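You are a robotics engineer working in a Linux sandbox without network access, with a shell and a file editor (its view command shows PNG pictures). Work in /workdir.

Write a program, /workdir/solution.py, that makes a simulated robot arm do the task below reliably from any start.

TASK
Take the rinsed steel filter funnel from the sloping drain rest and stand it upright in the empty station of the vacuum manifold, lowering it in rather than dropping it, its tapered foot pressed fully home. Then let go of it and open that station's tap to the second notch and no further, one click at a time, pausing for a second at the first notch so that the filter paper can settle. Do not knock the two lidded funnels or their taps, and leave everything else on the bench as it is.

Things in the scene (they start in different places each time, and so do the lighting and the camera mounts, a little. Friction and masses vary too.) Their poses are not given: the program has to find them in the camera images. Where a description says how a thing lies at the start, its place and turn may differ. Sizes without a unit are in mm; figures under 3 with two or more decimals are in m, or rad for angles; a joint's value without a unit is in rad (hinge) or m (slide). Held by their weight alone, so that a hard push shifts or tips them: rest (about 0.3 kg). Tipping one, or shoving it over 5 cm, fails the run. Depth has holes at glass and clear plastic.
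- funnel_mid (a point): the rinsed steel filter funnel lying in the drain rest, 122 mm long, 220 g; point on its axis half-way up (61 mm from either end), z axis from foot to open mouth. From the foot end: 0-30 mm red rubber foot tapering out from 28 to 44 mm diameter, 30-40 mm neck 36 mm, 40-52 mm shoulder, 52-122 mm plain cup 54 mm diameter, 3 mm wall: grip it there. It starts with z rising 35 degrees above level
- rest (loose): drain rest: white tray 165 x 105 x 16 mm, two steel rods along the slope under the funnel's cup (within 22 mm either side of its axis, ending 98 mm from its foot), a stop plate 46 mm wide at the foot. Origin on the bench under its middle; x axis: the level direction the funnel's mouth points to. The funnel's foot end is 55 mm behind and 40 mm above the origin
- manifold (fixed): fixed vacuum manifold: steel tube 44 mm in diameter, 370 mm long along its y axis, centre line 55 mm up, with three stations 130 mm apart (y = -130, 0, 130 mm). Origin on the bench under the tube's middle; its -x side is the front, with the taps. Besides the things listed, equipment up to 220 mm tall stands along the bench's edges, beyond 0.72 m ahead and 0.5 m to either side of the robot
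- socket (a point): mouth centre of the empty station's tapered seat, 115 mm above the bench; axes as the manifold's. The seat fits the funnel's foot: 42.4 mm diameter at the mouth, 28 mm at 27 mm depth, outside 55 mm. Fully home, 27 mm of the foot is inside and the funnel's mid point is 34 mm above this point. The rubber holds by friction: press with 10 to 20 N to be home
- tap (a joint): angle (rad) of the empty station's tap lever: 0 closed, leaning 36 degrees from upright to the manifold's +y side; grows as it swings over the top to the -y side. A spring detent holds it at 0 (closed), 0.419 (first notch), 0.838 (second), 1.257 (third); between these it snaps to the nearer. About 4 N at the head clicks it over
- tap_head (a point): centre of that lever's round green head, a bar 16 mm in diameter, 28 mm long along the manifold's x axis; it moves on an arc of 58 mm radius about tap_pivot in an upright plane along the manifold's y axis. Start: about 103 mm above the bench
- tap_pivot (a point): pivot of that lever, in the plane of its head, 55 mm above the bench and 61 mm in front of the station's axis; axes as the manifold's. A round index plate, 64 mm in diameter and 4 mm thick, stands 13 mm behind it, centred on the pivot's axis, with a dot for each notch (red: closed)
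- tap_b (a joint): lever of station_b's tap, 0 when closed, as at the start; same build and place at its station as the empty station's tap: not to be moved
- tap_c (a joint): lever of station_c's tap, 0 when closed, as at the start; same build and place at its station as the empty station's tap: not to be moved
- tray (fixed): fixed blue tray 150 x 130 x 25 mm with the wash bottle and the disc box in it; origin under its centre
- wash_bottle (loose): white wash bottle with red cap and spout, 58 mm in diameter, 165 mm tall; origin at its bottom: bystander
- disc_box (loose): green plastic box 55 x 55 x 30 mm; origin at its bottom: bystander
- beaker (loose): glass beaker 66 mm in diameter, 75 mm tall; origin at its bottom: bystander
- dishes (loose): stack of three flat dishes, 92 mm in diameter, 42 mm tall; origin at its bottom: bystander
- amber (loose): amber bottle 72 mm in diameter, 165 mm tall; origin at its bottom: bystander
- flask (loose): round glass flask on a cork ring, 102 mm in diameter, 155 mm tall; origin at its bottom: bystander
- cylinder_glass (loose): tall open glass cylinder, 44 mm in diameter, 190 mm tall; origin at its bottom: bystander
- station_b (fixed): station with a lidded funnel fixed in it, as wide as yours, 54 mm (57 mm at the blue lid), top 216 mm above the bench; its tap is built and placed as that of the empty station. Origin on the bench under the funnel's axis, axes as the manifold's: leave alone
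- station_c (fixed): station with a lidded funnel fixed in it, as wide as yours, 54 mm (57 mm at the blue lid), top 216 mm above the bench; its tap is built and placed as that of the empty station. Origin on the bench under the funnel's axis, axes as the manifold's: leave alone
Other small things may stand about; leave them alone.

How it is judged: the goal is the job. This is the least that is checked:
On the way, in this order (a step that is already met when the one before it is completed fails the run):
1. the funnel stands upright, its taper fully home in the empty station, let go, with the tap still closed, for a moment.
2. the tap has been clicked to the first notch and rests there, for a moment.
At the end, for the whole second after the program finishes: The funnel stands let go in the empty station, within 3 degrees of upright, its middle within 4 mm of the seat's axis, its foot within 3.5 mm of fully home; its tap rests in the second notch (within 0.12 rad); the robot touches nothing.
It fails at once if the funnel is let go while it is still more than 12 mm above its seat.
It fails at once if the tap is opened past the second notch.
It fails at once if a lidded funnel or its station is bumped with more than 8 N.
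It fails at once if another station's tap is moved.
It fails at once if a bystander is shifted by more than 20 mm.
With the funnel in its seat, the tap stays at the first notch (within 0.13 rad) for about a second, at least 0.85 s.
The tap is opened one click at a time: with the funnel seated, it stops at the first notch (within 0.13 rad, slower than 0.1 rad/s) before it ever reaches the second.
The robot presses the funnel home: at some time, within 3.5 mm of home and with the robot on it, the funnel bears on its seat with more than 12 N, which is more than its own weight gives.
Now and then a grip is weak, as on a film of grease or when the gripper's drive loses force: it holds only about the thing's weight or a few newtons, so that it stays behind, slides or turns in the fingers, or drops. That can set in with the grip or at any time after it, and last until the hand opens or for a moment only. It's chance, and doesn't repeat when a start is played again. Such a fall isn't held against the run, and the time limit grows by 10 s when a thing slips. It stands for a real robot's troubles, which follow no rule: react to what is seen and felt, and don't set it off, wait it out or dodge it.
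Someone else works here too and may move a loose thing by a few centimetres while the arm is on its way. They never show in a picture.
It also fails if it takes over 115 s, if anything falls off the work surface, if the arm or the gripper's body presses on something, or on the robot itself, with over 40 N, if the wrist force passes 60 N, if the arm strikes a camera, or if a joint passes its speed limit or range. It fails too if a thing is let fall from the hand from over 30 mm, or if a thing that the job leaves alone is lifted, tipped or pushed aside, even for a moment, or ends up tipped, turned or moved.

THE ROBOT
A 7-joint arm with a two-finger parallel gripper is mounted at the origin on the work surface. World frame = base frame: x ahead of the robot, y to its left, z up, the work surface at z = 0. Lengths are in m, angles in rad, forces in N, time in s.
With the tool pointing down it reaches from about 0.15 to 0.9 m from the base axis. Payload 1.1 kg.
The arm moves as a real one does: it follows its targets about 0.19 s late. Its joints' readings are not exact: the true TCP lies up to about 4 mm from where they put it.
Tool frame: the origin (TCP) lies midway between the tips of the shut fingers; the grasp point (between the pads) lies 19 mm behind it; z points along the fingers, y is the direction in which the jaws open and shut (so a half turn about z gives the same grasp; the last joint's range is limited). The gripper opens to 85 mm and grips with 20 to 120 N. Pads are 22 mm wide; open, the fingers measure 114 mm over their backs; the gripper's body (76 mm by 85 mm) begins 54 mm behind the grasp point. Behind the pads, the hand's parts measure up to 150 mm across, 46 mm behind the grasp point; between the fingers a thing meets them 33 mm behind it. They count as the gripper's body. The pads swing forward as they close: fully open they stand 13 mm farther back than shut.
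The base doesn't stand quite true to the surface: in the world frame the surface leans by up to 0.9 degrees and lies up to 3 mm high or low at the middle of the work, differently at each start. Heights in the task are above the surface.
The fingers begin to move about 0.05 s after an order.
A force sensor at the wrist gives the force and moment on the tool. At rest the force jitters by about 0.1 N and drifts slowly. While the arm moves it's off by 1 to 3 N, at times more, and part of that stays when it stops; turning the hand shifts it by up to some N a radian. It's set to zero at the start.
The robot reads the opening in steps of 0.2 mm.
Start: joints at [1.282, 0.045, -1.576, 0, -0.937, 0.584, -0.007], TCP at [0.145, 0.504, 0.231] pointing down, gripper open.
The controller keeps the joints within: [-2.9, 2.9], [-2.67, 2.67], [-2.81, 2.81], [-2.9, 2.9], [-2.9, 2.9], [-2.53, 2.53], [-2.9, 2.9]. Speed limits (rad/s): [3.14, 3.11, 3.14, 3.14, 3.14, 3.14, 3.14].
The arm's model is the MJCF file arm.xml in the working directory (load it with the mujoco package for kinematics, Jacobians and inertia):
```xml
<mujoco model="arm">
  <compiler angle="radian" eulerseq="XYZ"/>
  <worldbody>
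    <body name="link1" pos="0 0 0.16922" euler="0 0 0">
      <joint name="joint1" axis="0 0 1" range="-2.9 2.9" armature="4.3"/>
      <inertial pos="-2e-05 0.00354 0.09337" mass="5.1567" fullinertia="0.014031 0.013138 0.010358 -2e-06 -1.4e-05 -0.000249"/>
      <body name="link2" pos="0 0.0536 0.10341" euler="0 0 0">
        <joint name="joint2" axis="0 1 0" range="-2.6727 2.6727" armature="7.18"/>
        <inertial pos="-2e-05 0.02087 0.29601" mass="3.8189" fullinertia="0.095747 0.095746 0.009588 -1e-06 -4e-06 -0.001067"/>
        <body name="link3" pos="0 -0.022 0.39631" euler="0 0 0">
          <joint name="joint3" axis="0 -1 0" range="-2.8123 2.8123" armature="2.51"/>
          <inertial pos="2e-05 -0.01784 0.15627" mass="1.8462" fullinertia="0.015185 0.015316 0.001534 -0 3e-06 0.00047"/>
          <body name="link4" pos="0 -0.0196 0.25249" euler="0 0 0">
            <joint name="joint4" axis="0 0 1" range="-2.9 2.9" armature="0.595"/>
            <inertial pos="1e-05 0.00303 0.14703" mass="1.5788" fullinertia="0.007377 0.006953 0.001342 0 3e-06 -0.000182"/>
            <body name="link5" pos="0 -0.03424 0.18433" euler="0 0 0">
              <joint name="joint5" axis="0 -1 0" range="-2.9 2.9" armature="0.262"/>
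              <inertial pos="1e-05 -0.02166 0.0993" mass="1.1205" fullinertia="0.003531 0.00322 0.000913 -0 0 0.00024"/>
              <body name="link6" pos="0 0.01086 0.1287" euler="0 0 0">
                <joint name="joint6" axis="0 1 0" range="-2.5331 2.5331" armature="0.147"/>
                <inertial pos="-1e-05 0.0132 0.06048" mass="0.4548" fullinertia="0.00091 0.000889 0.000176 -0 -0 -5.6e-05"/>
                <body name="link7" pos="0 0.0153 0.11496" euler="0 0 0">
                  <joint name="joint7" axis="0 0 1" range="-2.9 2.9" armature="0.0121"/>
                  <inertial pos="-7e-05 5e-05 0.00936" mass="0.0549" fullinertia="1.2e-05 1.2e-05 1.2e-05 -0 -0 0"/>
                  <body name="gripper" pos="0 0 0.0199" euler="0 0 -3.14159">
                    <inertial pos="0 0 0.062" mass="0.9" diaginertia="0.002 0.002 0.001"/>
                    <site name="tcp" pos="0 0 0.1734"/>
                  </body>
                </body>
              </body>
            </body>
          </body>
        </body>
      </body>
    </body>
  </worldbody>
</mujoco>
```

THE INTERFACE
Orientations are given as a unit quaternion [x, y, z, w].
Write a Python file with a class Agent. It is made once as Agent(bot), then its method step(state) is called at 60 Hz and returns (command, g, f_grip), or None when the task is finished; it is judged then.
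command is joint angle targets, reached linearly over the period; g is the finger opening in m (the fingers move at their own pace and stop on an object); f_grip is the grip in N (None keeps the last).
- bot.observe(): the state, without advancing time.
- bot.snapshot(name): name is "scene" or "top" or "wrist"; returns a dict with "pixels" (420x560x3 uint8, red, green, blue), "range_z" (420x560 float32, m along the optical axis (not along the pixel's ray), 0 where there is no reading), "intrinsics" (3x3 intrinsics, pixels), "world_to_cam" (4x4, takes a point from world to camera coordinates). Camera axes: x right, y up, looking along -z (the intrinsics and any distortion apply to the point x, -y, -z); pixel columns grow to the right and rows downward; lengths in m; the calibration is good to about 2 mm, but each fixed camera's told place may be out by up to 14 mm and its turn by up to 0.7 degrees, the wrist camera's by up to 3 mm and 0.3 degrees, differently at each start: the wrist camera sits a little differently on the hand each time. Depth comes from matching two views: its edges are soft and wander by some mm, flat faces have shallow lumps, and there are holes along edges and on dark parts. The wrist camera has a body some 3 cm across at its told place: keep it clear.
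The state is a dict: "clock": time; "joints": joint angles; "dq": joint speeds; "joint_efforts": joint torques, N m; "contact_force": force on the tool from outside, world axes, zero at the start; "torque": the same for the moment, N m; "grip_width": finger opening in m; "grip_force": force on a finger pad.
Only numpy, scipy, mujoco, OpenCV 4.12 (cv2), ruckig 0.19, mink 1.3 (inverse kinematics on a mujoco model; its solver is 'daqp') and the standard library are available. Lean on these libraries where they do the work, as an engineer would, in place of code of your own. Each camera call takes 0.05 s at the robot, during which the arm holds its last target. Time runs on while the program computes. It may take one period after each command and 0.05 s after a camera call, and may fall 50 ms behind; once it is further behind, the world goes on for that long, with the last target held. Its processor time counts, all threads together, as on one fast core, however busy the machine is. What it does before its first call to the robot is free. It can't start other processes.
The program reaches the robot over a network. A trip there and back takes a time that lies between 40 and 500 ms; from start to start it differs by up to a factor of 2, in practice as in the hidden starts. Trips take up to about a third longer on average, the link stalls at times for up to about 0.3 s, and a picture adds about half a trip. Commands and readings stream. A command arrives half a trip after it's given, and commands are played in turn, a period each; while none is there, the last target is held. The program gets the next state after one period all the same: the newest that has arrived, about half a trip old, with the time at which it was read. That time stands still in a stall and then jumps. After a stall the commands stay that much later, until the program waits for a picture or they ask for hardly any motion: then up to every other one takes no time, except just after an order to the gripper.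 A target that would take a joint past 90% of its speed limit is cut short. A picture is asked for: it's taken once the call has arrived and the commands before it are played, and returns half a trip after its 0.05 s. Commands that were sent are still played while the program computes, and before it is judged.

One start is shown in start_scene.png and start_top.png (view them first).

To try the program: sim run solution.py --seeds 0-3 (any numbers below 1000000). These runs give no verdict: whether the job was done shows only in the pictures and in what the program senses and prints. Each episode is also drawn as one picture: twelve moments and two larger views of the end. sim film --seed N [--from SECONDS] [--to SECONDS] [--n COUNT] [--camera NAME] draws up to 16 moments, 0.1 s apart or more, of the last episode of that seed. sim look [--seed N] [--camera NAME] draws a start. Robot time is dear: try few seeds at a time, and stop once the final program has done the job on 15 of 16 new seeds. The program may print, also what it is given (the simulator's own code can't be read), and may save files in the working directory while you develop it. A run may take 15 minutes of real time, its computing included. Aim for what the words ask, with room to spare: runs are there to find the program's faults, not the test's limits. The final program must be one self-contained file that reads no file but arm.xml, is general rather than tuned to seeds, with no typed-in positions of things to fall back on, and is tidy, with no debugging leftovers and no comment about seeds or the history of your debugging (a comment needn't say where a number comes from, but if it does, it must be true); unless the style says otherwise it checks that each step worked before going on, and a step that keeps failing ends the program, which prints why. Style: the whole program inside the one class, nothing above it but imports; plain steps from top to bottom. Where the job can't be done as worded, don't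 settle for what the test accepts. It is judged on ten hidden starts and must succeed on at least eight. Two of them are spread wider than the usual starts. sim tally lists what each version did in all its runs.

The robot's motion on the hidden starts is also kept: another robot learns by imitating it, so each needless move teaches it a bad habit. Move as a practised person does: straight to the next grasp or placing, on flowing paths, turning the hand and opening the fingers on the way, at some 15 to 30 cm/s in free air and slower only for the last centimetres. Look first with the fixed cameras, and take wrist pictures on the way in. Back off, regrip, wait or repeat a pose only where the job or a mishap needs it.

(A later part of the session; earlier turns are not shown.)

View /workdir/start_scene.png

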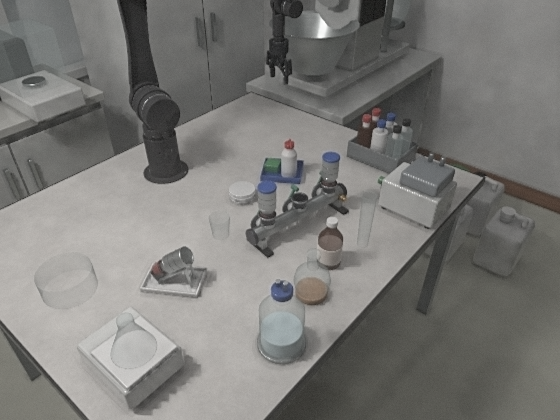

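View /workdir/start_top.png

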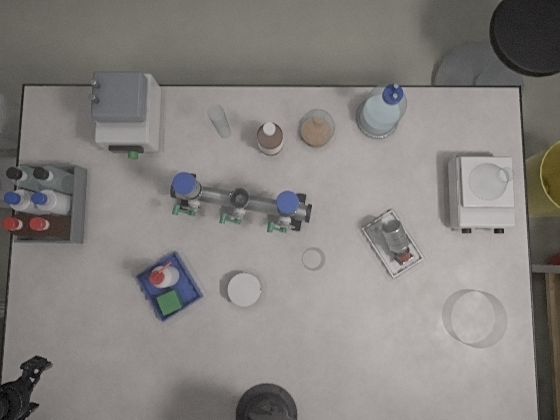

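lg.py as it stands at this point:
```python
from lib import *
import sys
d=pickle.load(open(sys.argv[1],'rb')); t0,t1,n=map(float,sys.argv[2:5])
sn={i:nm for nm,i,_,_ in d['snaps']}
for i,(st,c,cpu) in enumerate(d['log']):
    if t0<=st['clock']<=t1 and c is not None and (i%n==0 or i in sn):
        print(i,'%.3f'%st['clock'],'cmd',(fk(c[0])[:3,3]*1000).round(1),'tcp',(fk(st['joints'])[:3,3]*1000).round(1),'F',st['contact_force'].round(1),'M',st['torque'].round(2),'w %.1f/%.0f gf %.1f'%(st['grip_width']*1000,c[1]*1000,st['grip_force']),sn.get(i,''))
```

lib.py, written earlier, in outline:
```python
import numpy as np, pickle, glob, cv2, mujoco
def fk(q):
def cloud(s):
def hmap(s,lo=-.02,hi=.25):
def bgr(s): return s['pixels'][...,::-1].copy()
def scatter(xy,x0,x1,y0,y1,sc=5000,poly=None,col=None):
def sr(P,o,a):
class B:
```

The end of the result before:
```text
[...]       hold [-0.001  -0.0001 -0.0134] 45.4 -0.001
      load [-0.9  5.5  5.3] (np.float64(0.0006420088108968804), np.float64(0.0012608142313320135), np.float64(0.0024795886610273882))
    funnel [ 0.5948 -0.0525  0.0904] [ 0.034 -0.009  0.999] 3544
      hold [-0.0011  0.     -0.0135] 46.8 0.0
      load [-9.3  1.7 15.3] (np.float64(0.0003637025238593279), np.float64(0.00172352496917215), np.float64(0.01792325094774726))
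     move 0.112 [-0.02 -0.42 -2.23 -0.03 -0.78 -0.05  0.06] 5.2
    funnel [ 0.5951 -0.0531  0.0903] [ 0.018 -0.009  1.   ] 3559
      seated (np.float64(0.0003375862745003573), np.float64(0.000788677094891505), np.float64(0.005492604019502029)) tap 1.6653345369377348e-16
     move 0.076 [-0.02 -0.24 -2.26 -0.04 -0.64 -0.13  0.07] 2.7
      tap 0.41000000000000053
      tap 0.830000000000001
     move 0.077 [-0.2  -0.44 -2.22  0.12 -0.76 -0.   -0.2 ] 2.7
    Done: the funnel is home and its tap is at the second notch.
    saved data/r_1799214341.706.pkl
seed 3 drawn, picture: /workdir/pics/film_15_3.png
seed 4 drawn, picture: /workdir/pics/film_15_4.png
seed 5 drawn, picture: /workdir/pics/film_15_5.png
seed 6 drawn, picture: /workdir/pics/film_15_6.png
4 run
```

```bash
cd /workdir; python lg.py data/r_1799214341.706.pkl 9 21 6 | cut -c1-150; cat > t5.py <<'E'
from lib import *
d=pickle.load(open('old/r_1799214096.388.pkl','rb'))
L=[(st,c) for st,c,_ in d['log'] if c is not None]
f=np.array([st['contact_force'][2] for st,c in L]); t=np.array([st['clock'] for st,c in L])
idx=[i for i in range(1,len(L)-1) if 12<t[i]<38 and np.abs(L[i][1][0]-L[i-1][1][0]).max()<1e-9 and np.abs(L[i+1][1][0]-L[i][1][0]).max()>1e-9]
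J=np.zeros((3,7))
for i in idx[::2]:
    st,c=L[i]; print(round(f[i],1),((c[0]-st['joints'])*1000).round(2),(st['joint_efforts']-L[idx[0]][0]['joint_efforts']).round(1))
E
python t5.py
```

View /workdir/pics/film_15_6.png

```text
402 9.567 cmd [606.8 -54.9 216.3] tcp [607.  -54.8 217.9] F [ 2.4 -4.2  1.2] M [-0.22  0.63  0.04] w 53.9/0 gf 26.8 
408 9.675 cmd [606.7 -54.9 212.7] tcp [606.9 -54.8 217.6] F [ 2.2 -4.3  1.3] M [-0.21  0.62  0.07] w 53.9/0 gf 26.8 
414 9.725 cmd [606.7 -54.9 208.7] tcp [606.9 -54.8 217.5] F [ 2.1 -4.2  1.3] M [-0.22  0.63  0.05] w 53.9/0 gf 26.8 
420 9.825 cmd [606.6 -54.9 204.7] tcp [606.9 -54.9 217.3] F [ 2.3 -4.5  1.2] M [-0.22  0.63  0.04] w 53.9/0 gf 26.8 
426 9.975 cmd [606.6 -54.9 200.7] tcp [607.  -55.  216.7] F [ 2.1 -4.2  1.2] M [-0.21  0.61  0.04] w 53.9/0 gf 26.8 
432 10.075 cmd [606.5 -54.9 196.7] tcp [606.8 -55.  214.4] F [ 2.  -3.8  1.8] M [-0.2   0.65  0.05] w 53.9/0 gf 26.8 
438 10.083 cmd [606.4 -54.9 192.7] tcp [606.8 -55.  214.2] F [ 1.9 -3.8  2. ] M [-0.19  0.63  0.06] w 53.9/0 gf 26.8 
444 10.183 cmd [606.4 -54.9 188.7] tcp [606.7 -55.3 211.5] F [ 2.2 -4.3  1.5] M [-0.21  0.62  0.04] w 53.9/0 gf 26.8 
450 10.333 cmd [606.3 -54.8 184.7] tcp [606.6 -55.8 206. ] F [ 2.  -4.3  1. ] M [-0.21  0.62  0.04] w 53.9/0 gf 26.8 
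456 10.450 cmd [606.2 -54.8 180.7] tcp [606.4 -56.  201.3] F [ 2.1 -3.9  1.1] M [-0.2   0.63  0.03] w 53.9/0 gf 26.8 
462 10.483 cmd [606.2 -54.8 177.4] tcp [606.4 -55.9 200. ] F [ 2.1 -3.4  1.2] M [-0.2   0.63  0.04] w 53.9/0 gf 26.8 
468 10.600 cmd [606.2 -54.8 176.9] tcp [606.4 -55.7 195.4] F [ 2.1 -4.6  1.4] M [-0.21  0.63  0.04] w 53.9/0 gf 26.8 
474 10.758 cmd [606.2 -54.8 176.9] tcp [606.3 -55.2 189.2] F [ 1.7 -4.9  0.9] M [-0.21  0.64  0.05] w 53.9/0 gf 26.8 
480 10.867 cmd [606.2 -54.8 176.9] tcp [606.2 -54.9 185.9] F [ 2.2 -4.2  1.5] M [-0.21  0.65  0.05] w 53.9/0 gf 26.8 
486 10.975 cmd [606.2 -54.8 176.9] tcp [606.5 -54.7 182.8] F [ 1.9 -4.7  1.6] M [-0.2   0.62  0.05] w 53.9/0 gf 26.8 
487 10.992 cmd [606.2 -54.8 176.9] tcp [606.4 -54.6 182.2] F [ 2.1 -3.4  1.7] M [-0.06  0.57  0.12] w 53.9/0 gf 26.8 wrist
492 11.675 cmd [606.1 -54.4 176.2] tcp [607.1 -54.  178.4] F [1.7 0.9 6.2] M [0.82 0.1  0.71] w 53.9/0 gf 27.0 
498 11.742 cmd [605.9 -53.4 174.2] tcp [607.1 -54.  178.4] F [1.6 1.  6.3] M [0.84 0.1  0.71] w 53.9/0 gf 27.0 
504 11.842 cmd [605.8 -53.2 173.9] tcp [607.1 -54.  178.4] F [1.7 1.  6.2] M [0.82 0.1  0.71] w 53.9/0 gf 27.0 
510 11.950 cmd [605.8 -53.2 173.9] tcp [607.1 -54.  178.4] F [1.9 1.  6.2] M [0.83 0.09 0.72] w 53.9/0 gf 27.0 
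516 12.058 cmd [605.8 -53.2 173.9] tcp [607.3 -54.1 178.3] F [0.8 2.4 7.8] M [1.11 0.02 0.9 ] w 53.9/0 gf 27.1 
522 12.142 cmd [605.8 -53.2 173.9] tcp [607.6 -53.9 178.2] F [-1.1 -1.6  9.7] M [0.33 0.11 0.4 ] w 53.9/85 gf 27.4 wrist
528 12.817 cmd [605.8 -53.2 173.9] tcp [608.4 -53.9 178.1] F [-6.6 -2.8 16.3] M [-0.    0.12  0.2 ] w 53.9/85 gf 28.0 
534 12.983 cmd [605.6 -53.2 174. ] tcp [608.4 -53.9 178.1] F [-6.7 -3.  16.1] M [-0.01  0.13  0.2 ] w 53.9/85 gf 28.0 
540 13.083 cmd [602.2 -53.  175. ] tcp [608.4 -53.9 178.1] F [-6.6 -3.1 16.1] M [-0.    0.12  0.21] w 53.9/85 gf 28.0 
546 13.183 cmd [592.3 -52.1 177.7] tcp [607.5 -53.9 176.5] F [ 2.1 -4.   3. ] M [-0.21  0.39  0.05] w 63.3/85 gf 0.0 
552 13.275 cmd [575.6 -49.8 181.3] tcp [606.7 -53.9 174.8] F [ 2.  -4.7  2.8] M [-0.24  0.38  0.06] w 76.1/85 gf 0.0 
558 13.350 cmd [554.  -44.4 183.8] tcp [606.5 -53.8 174.4] F [ 2.1 -4.4  3.2] M [-0.22  0.36  0.06] w 84.6/85 gf 0.0 
564 13.492 cmd [533.  -35.6 182.6] tcp [606.1 -53.7 173.8] F [ 2.6 -4.   3.3] M [-0.22  0.34  0.05] w 85.1/85 gf 0.0 
570 13.592 cmd [518.1 -25.8 178.2] tcp [602.4 -53.1 172.8] F [ 2.9 -3.6  2.6] M [-0.24  0.35  0.04] w 85.1/85 gf 0.0 
576 13.667 cmd [510.2 -18.6 173.9] tcp [596.  -51.8 173.9] F [ 3.2 -4.6  2.2] M [-0.23  0.35  0.05] w 85.1/85 gf 0.0 
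582 13.783 cmd [507.3 -15.4 171.8] tcp [580.  -49.1 178.1] F [ 2.9 -4.6  3.8] M [-0.22  0.35  0.03] w 85.1/85 gf 0.0 
588 13.867 cmd [507.  -15.1 171.6] tcp [563.7 -45.7 179.7] F [ 2.9 -5.7  4. ] M [-0.24  0.36  0.05] w 85.1/85 gf 0.0 
589 13.867 cmd [507.  -15.1 171.6] tcp [563.7 -45.7 179.7] F [ 2.9 -5.7  4. ] M [-0.24  0.36  0.05] w 85.1/26 gf 0.0 wrist
594 14.517 cmd [507.3 -15.1 170.8] tcp [507.5 -15.6 171.5] F [ 2.4 -4.1  2.8] M [-0.21  0.31  0.08] w 85.1/26 gf 0.0 
600 14.592 cmd [509.5 -15.2 165.6] tcp [507.3 -15.5 171.4] F [ 2.6 -4.   2.8] M [-0.21  0.3   0.09] w 85.1/26 gf 0.0 
606 14.592 cmd [513.6 -15.4 155.5] tcp [507.3 -15.5 171.4] F [ 2.6 -4.   2.8] M [-0.21  0.3   0.09] w 85.1/26 gf 0.0 
612 14.800 cmd [518.1 -15.6 144.4] tcp [507.1 -15.3 171.5] F [ 2.3 -4.2  2.7] M [-0.22  0.29  0.08] w 78.4/26 gf 0.0 
618 14.925 cmd [522.6 -15.9 133.3] tcp [507.1 -15.2 171.5] F [ 2.5 -4.3  2.6] M [-0.22  0.29  0.08] w 61.0/26 gf 0.0 
624 15.000 cmd [527.2 -16.1 122.2] tcp [507.1 -15.2 171.5] F [ 2.2 -4.1  2.8] M [-0.21  0.31  0.08] w 50.0/26 gf 0.0 
630 15.117 cmd [531.6 -16.3 111.3] tcp [507.  -15.1 171.4] F [ 2.6 -4.2  2.9] M [-0.21  0.3   0.08] w 31.8/26 gf 0.0 
636 15.225 cmd [534.8 -16.5 103.5] tcp [506.9 -15.2 169.7] F [ 2.5 -3.7  3.2] M [-0.22  0.29  0.08] w 25.9/26 gf 0.0 
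642 15.325 cmd [535.8 -16.5 101.1] tcp [510.5 -15.3 163.8] F [ 2.  -4.   2.9] M [-0.21  0.27  0.07] w 25.9/26 gf 0.0 
648 15.408 cmd [535.8 -16.6 101.1] tcp [513.8 -15.3 155.3] F [ 3.  -3.3  2.9] M [-0.2   0.28  0.07] w 25.9/26 gf 0.0 
654 15.450 cmd [535.7 -18.7 102.3] tcp [515.5 -15.3 150.4] F [ 1.4 -4.1  2. ] M [-0.21  0.31  0.08] w 25.9/26 gf 0.0 
660 15.600 cmd [535.5 -22.2 104.1] tcp [522.1 -15.4 133.2] F [ 2.9 -4.   1.6] M [-0.2   0.31  0.08] w 25.9/26 gf 0.0 
666 15.725 cmd [535.4 -25.8 105.8] tcp [527.8 -15.5 119.4] F [ 2.7 -3.7  2.8] M [-0.19  0.3   0.07] w 25.9/26 gf 0.0 
672 15.817 cmd [535.2 -29.5 107.3] tcp [531.2 -15.6 110.4] F [ 2.9 -4.4  2.1] M [-0.21  0.3   0.08] w 25.9/26 gf 0.0 
678 15.917 cmd [535.  -33.2 108.7] tcp [533.4 -15.7 103.9] F [ 2.4 -4.2  1.9] M [-0.2   0.31  0.09] w 25.9/26 gf 0.0 
684 16.017 cmd [534.8 -37.  110.1] tcp [534.8 -15.9 101.8] F [ 2.1 -4.3  2.6] M [-0.2   0.29  0.08] w 25.9/26 gf 0.0 
690 16.117 cmd [534.6 -40.1 111. ] tcp [535.2 -17.9 101.9] F [ 2.  -3.9  3.5] M [-0.19  0.29  0.09] w 25.9/26 gf 0.0 
696 16.217 cmd [534.6 -40.6 111.2] tcp [535.  -21.3 101.8] F [ 2.3 -4.4  3.2] M [-0.19  0.29  0.08] w 25.9/26 gf 0.0 
702 16.325 cmd [534.6 -40.6 111.2] tcp [535.1 -23.  102.7] F [-3.6  7.  11.9] M [1.66 0.16 1.37] w 25.9/26 gf 5.6 
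708 16.375 cmd [534.6 -40.6 111.2] tcp [535.2 -24.2 103.5] F [-6.2 10.5 15.1] M [2.15 0.25 1.71] w 26.1/26 gf 7.1 
711 16.425 cmd [534.6 -40.6 111.2] tcp [535.2 -25.5 104.5] F [-7.  12.8 16.9] M [2.53 0.26 1.96] w 26.1/26 gf 8.2 wrist
714 17.017 cmd [534.6 -40.6 111.2] tcp [534.5 -40.6 110.5] F [ 2.1 -4.4  2.5] M [-0.2   0.3   0.08] w 25.9/26 gf 0.0 
720 17.050 cmd [534.6 -40.6 111.2] tcp [534.5 -40.6 110.7] F [ 2.2 -4.3  2.6] M [-0.2   0.29  0.08] w 25.9/26 gf 0.0 
726 17.208 cmd [534.6 -40.6 111.2] tcp [534.6 -40.5 111. ] F [ 2.1 -4.1  2.6] M [-0.19  0.3   0.08] w 25.9/26 gf 0.0 
732 17.325 cmd [534.6 -40.6 111.2] tcp [534.6 -40.4 111.1] F [ 2.3 -4.   2.4] M [-0.2   0.29  0.08] w 25.9/26 gf 0.0 
738 17.425 cmd [534.6 -40.6 111.2] tcp [534.6 -40.4 111.2] F [ 2.4 -3.9  2.4] M [-0.18  0.3   0.08] w 25.9/26 gf 0.0 
744 17.517 cmd [534.6 -40.7 111.2] tcp [534.6 -40.5 111.2] F [ 2.3 -4.1  2.4] M [-0.19  0.3   0.08] w 25.9/26 gf 0.0 
750 17.625 cmd [534.5 -43.  111.4] tcp [534.6 -40.6 111.2] F [ 2.3 -3.8  2.2] M [-0.2   0.29  0.07] w 25.9/26 gf 0.0 
756 17.725 cmd [534.3 -47.  111.5] tcp [534.6 -40.6 111.2] F [ 2.5 -4.1  2.3] M [-0.19  0.29  0.08] w 25.9/26 gf 0.0 
762 17.775 cmd [534.  -50.9 111.4] tcp [534.6 -40.6 111.2] F [ 2.6 -4.1  2.6] M [-0.19  0.3   0.08] w 25.9/26 gf 0.0 
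768 17.833 cmd [533.8 -54.9 111.2] tcp [534.6 -40.6 111.2] F [ 2.4 -4.2  2.4] M [-0.19  0.31  0.08] w 25.9/26 gf 0.0 
774 18.008 cmd [533.6 -58.9 110.9] tcp [534.6 -40.8 111.2] F [ 2.4 -4.   2.5] M [-0.18  0.3   0.09] w 25.9/26 gf 0.0 
780 18.133 cmd [533.4 -62.8 110.5] tcp [534.4 -42.8 111.2] F [ 2.7 -4.2  2.5] M [-0.19  0.31  0.07] w 25.9/26 gf 0.0 
786 18.225 cmd [533.3 -64.6 110.3] tcp [534.3 -45.3 111.6] F [ 0.9 -0.3  5.7] M [0.43 0.11 0.5 ] w 25.9/26 gf 1.9 
792 18.317 cmd [533.2 -64.6 110.3] tcp [534.3 -48.3 112. ] F [0.2 1.7 8.2] M [ 0.77 -0.06  0.73] w 25.9/26 gf 3.0 
798 18.408 cmd [533.2 -64.6 110.3] tcp [534.2 -51.8 112.3] F [1.7 1.  7.9] M [ 0.61 -0.15  0.63] w 25.9/26 gf 2.5 
804 18.525 cmd [533.2 -64.6 110.3] tcp [533.6 -57.2 112.2] F [ 2.5 -3.2  2.7] M [-0.2   0.31  0.08] w 25.9/26 gf 0.0 wrist
810 19.067 cmd [532.8 -64.6 111.5] tcp [534.2 -64.6 111.7] F [ 2.4 -4.1  2.7] M [-0.21  0.3   0.07] w 25.9/26 gf 0.0 
816 19.158 cmd [530.2 -64.3 117.8] tcp [534.2 -64.6 111.5] F [ 2.1 -4.2  2.7] M [-0.19  0.29  0.08] w 25.9/26 gf 0.0 
822 19.250 cmd [525.1 -63.7 130.4] tcp [534.2 -64.7 111.4] F [ 2.3 -4.   2.4] M [-0.19  0.29  0.08] w 25.9/26 gf 0.0 
828 19.350 cmd [518.3 -62.9 147.2] tcp [533.8 -64.6 110.9] F [ 2.5 -4.2  2.6] M [-0.21  0.3   0.07] w 25.9/26 gf 0.0 
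834 19.442 cmd [511.7 -62.1 163.6] tcp [533.5 -64.6 110.6] F [ 2.5 -4.2  2.8] M [-0.21  0.3   0.08] w 25.9/26 gf 0.0 
840 19.542 cmd [507.  -61.5 175.2] tcp [533.  -64.4 110.5] F [ 2.7 -4.3  2.3] M [-0.21  0.32  0.08] w 25.9/26 gf 0.0 
846 19.642 cmd [504.9 -61.3 180.5] tcp [530.1 -63.3 113.9] F [ 2.6 -3.5  2.2] M [-0.19  0.29  0.09] w 25.9/26 gf 0.0 
852 19.758 cmd [504.6 -61.2 181.2] tcp [523.1 -62.4 125. ] F [ 2.8 -5.1  1.9] M [-0.21  0.31  0.08] w 25.9/26 gf 0.0 
-2.6 [-1.2  -2.04  0.5   1.97  0.22  0.1  -0.42] [0. 0. 0. 0. 0. 0. 0.]
-2.7 [-0.02 -0.01 -0.04  0.01  0.2   0.08 -0.02] [ 0.5 -0.2  0.   0.2  0.6 -0.4  0.1]
-2.2 [-0.04  0.02 -0.1  -0.16  0.09  0.19 -0.03] [ 0.3  0.  -0.2  0.1  0.5 -0.3  0. ]
1.5 [ 0.04  0.17 -0.4  -0.23 -0.03  0.22  0.05] [ 0.5  1.8 -2.5 -0.6  0.1 -0.   0.1]
6.6 [ 0.22  0.48 -1.06 -0.55 -0.    0.01  0.44] [ 1.1  4.  -5.3 -1.2 -0.1  0.1  0.2]
8.8 [ 0.25  0.79 -1.69 -0.01 -0.02 -0.07  1.39] [ 1.2  4.9 -6.3 -0.9 -0.1  0.1  0.5]
11.4 [ 0.26  0.97 -2.43  0.59 -0.03 -0.19  2.45] [ 1.2  5.4 -7.5 -0.5 -0.1  0.   0.7]
14.6 [ 0.27  1.47 -3.08  1.1   0.09 -0.41  2.61] [ 1.2  7.  -8.5 -0.2 -0.  -0.1  0.7]
17.4 [ 0.24  2.19 -3.67  1.49  0.27 -0.67  2.74] [ 1.2  9.2 -9.4 -0.   0.1 -0.1  0.8]
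19.5 [ 0.06  3.05 -4.13  1.91  0.47 -0.92  2.79] [  0.7  12.  -10.2   0.2   0.2  -0.2   0.8]
21.6 [ 0.18  4.02 -4.56  2.05  0.56 -1.03  2.94] [  1.   15.2 -10.8   0.3   0.3  -0.3   0.8]
23.6 [ 0.17  5.07 -4.98  2.38  0.81 -1.17  2.95] [  1.   18.6 -11.5   0.5   0.4  -0.3   0.8]
25.5 [ 0.19  6.17 -5.33  2.53  0.84 -1.46  2.98] [  1.1  22.1 -12.    0.5   0.4  -0.4   0.9]
27.2 [ 0.25  7.31 -5.69  2.62  0.79 -1.84  2.88] [  1.2  25.8 -12.6   0.6   0.4  -0.6   0.8]
29.0 [ 0.32  8.49 -6.04  2.68  0.73 -2.3   2.99] [  1.4  29.6 -13.1   0.6   0.3  -0.8   0.8]
30.5 [ 0.41  9.69 -6.38  2.7   0.59 -2.82  2.94] [  1.6  33.5 -13.7   0.6   0.3  -1.    0.8]
```

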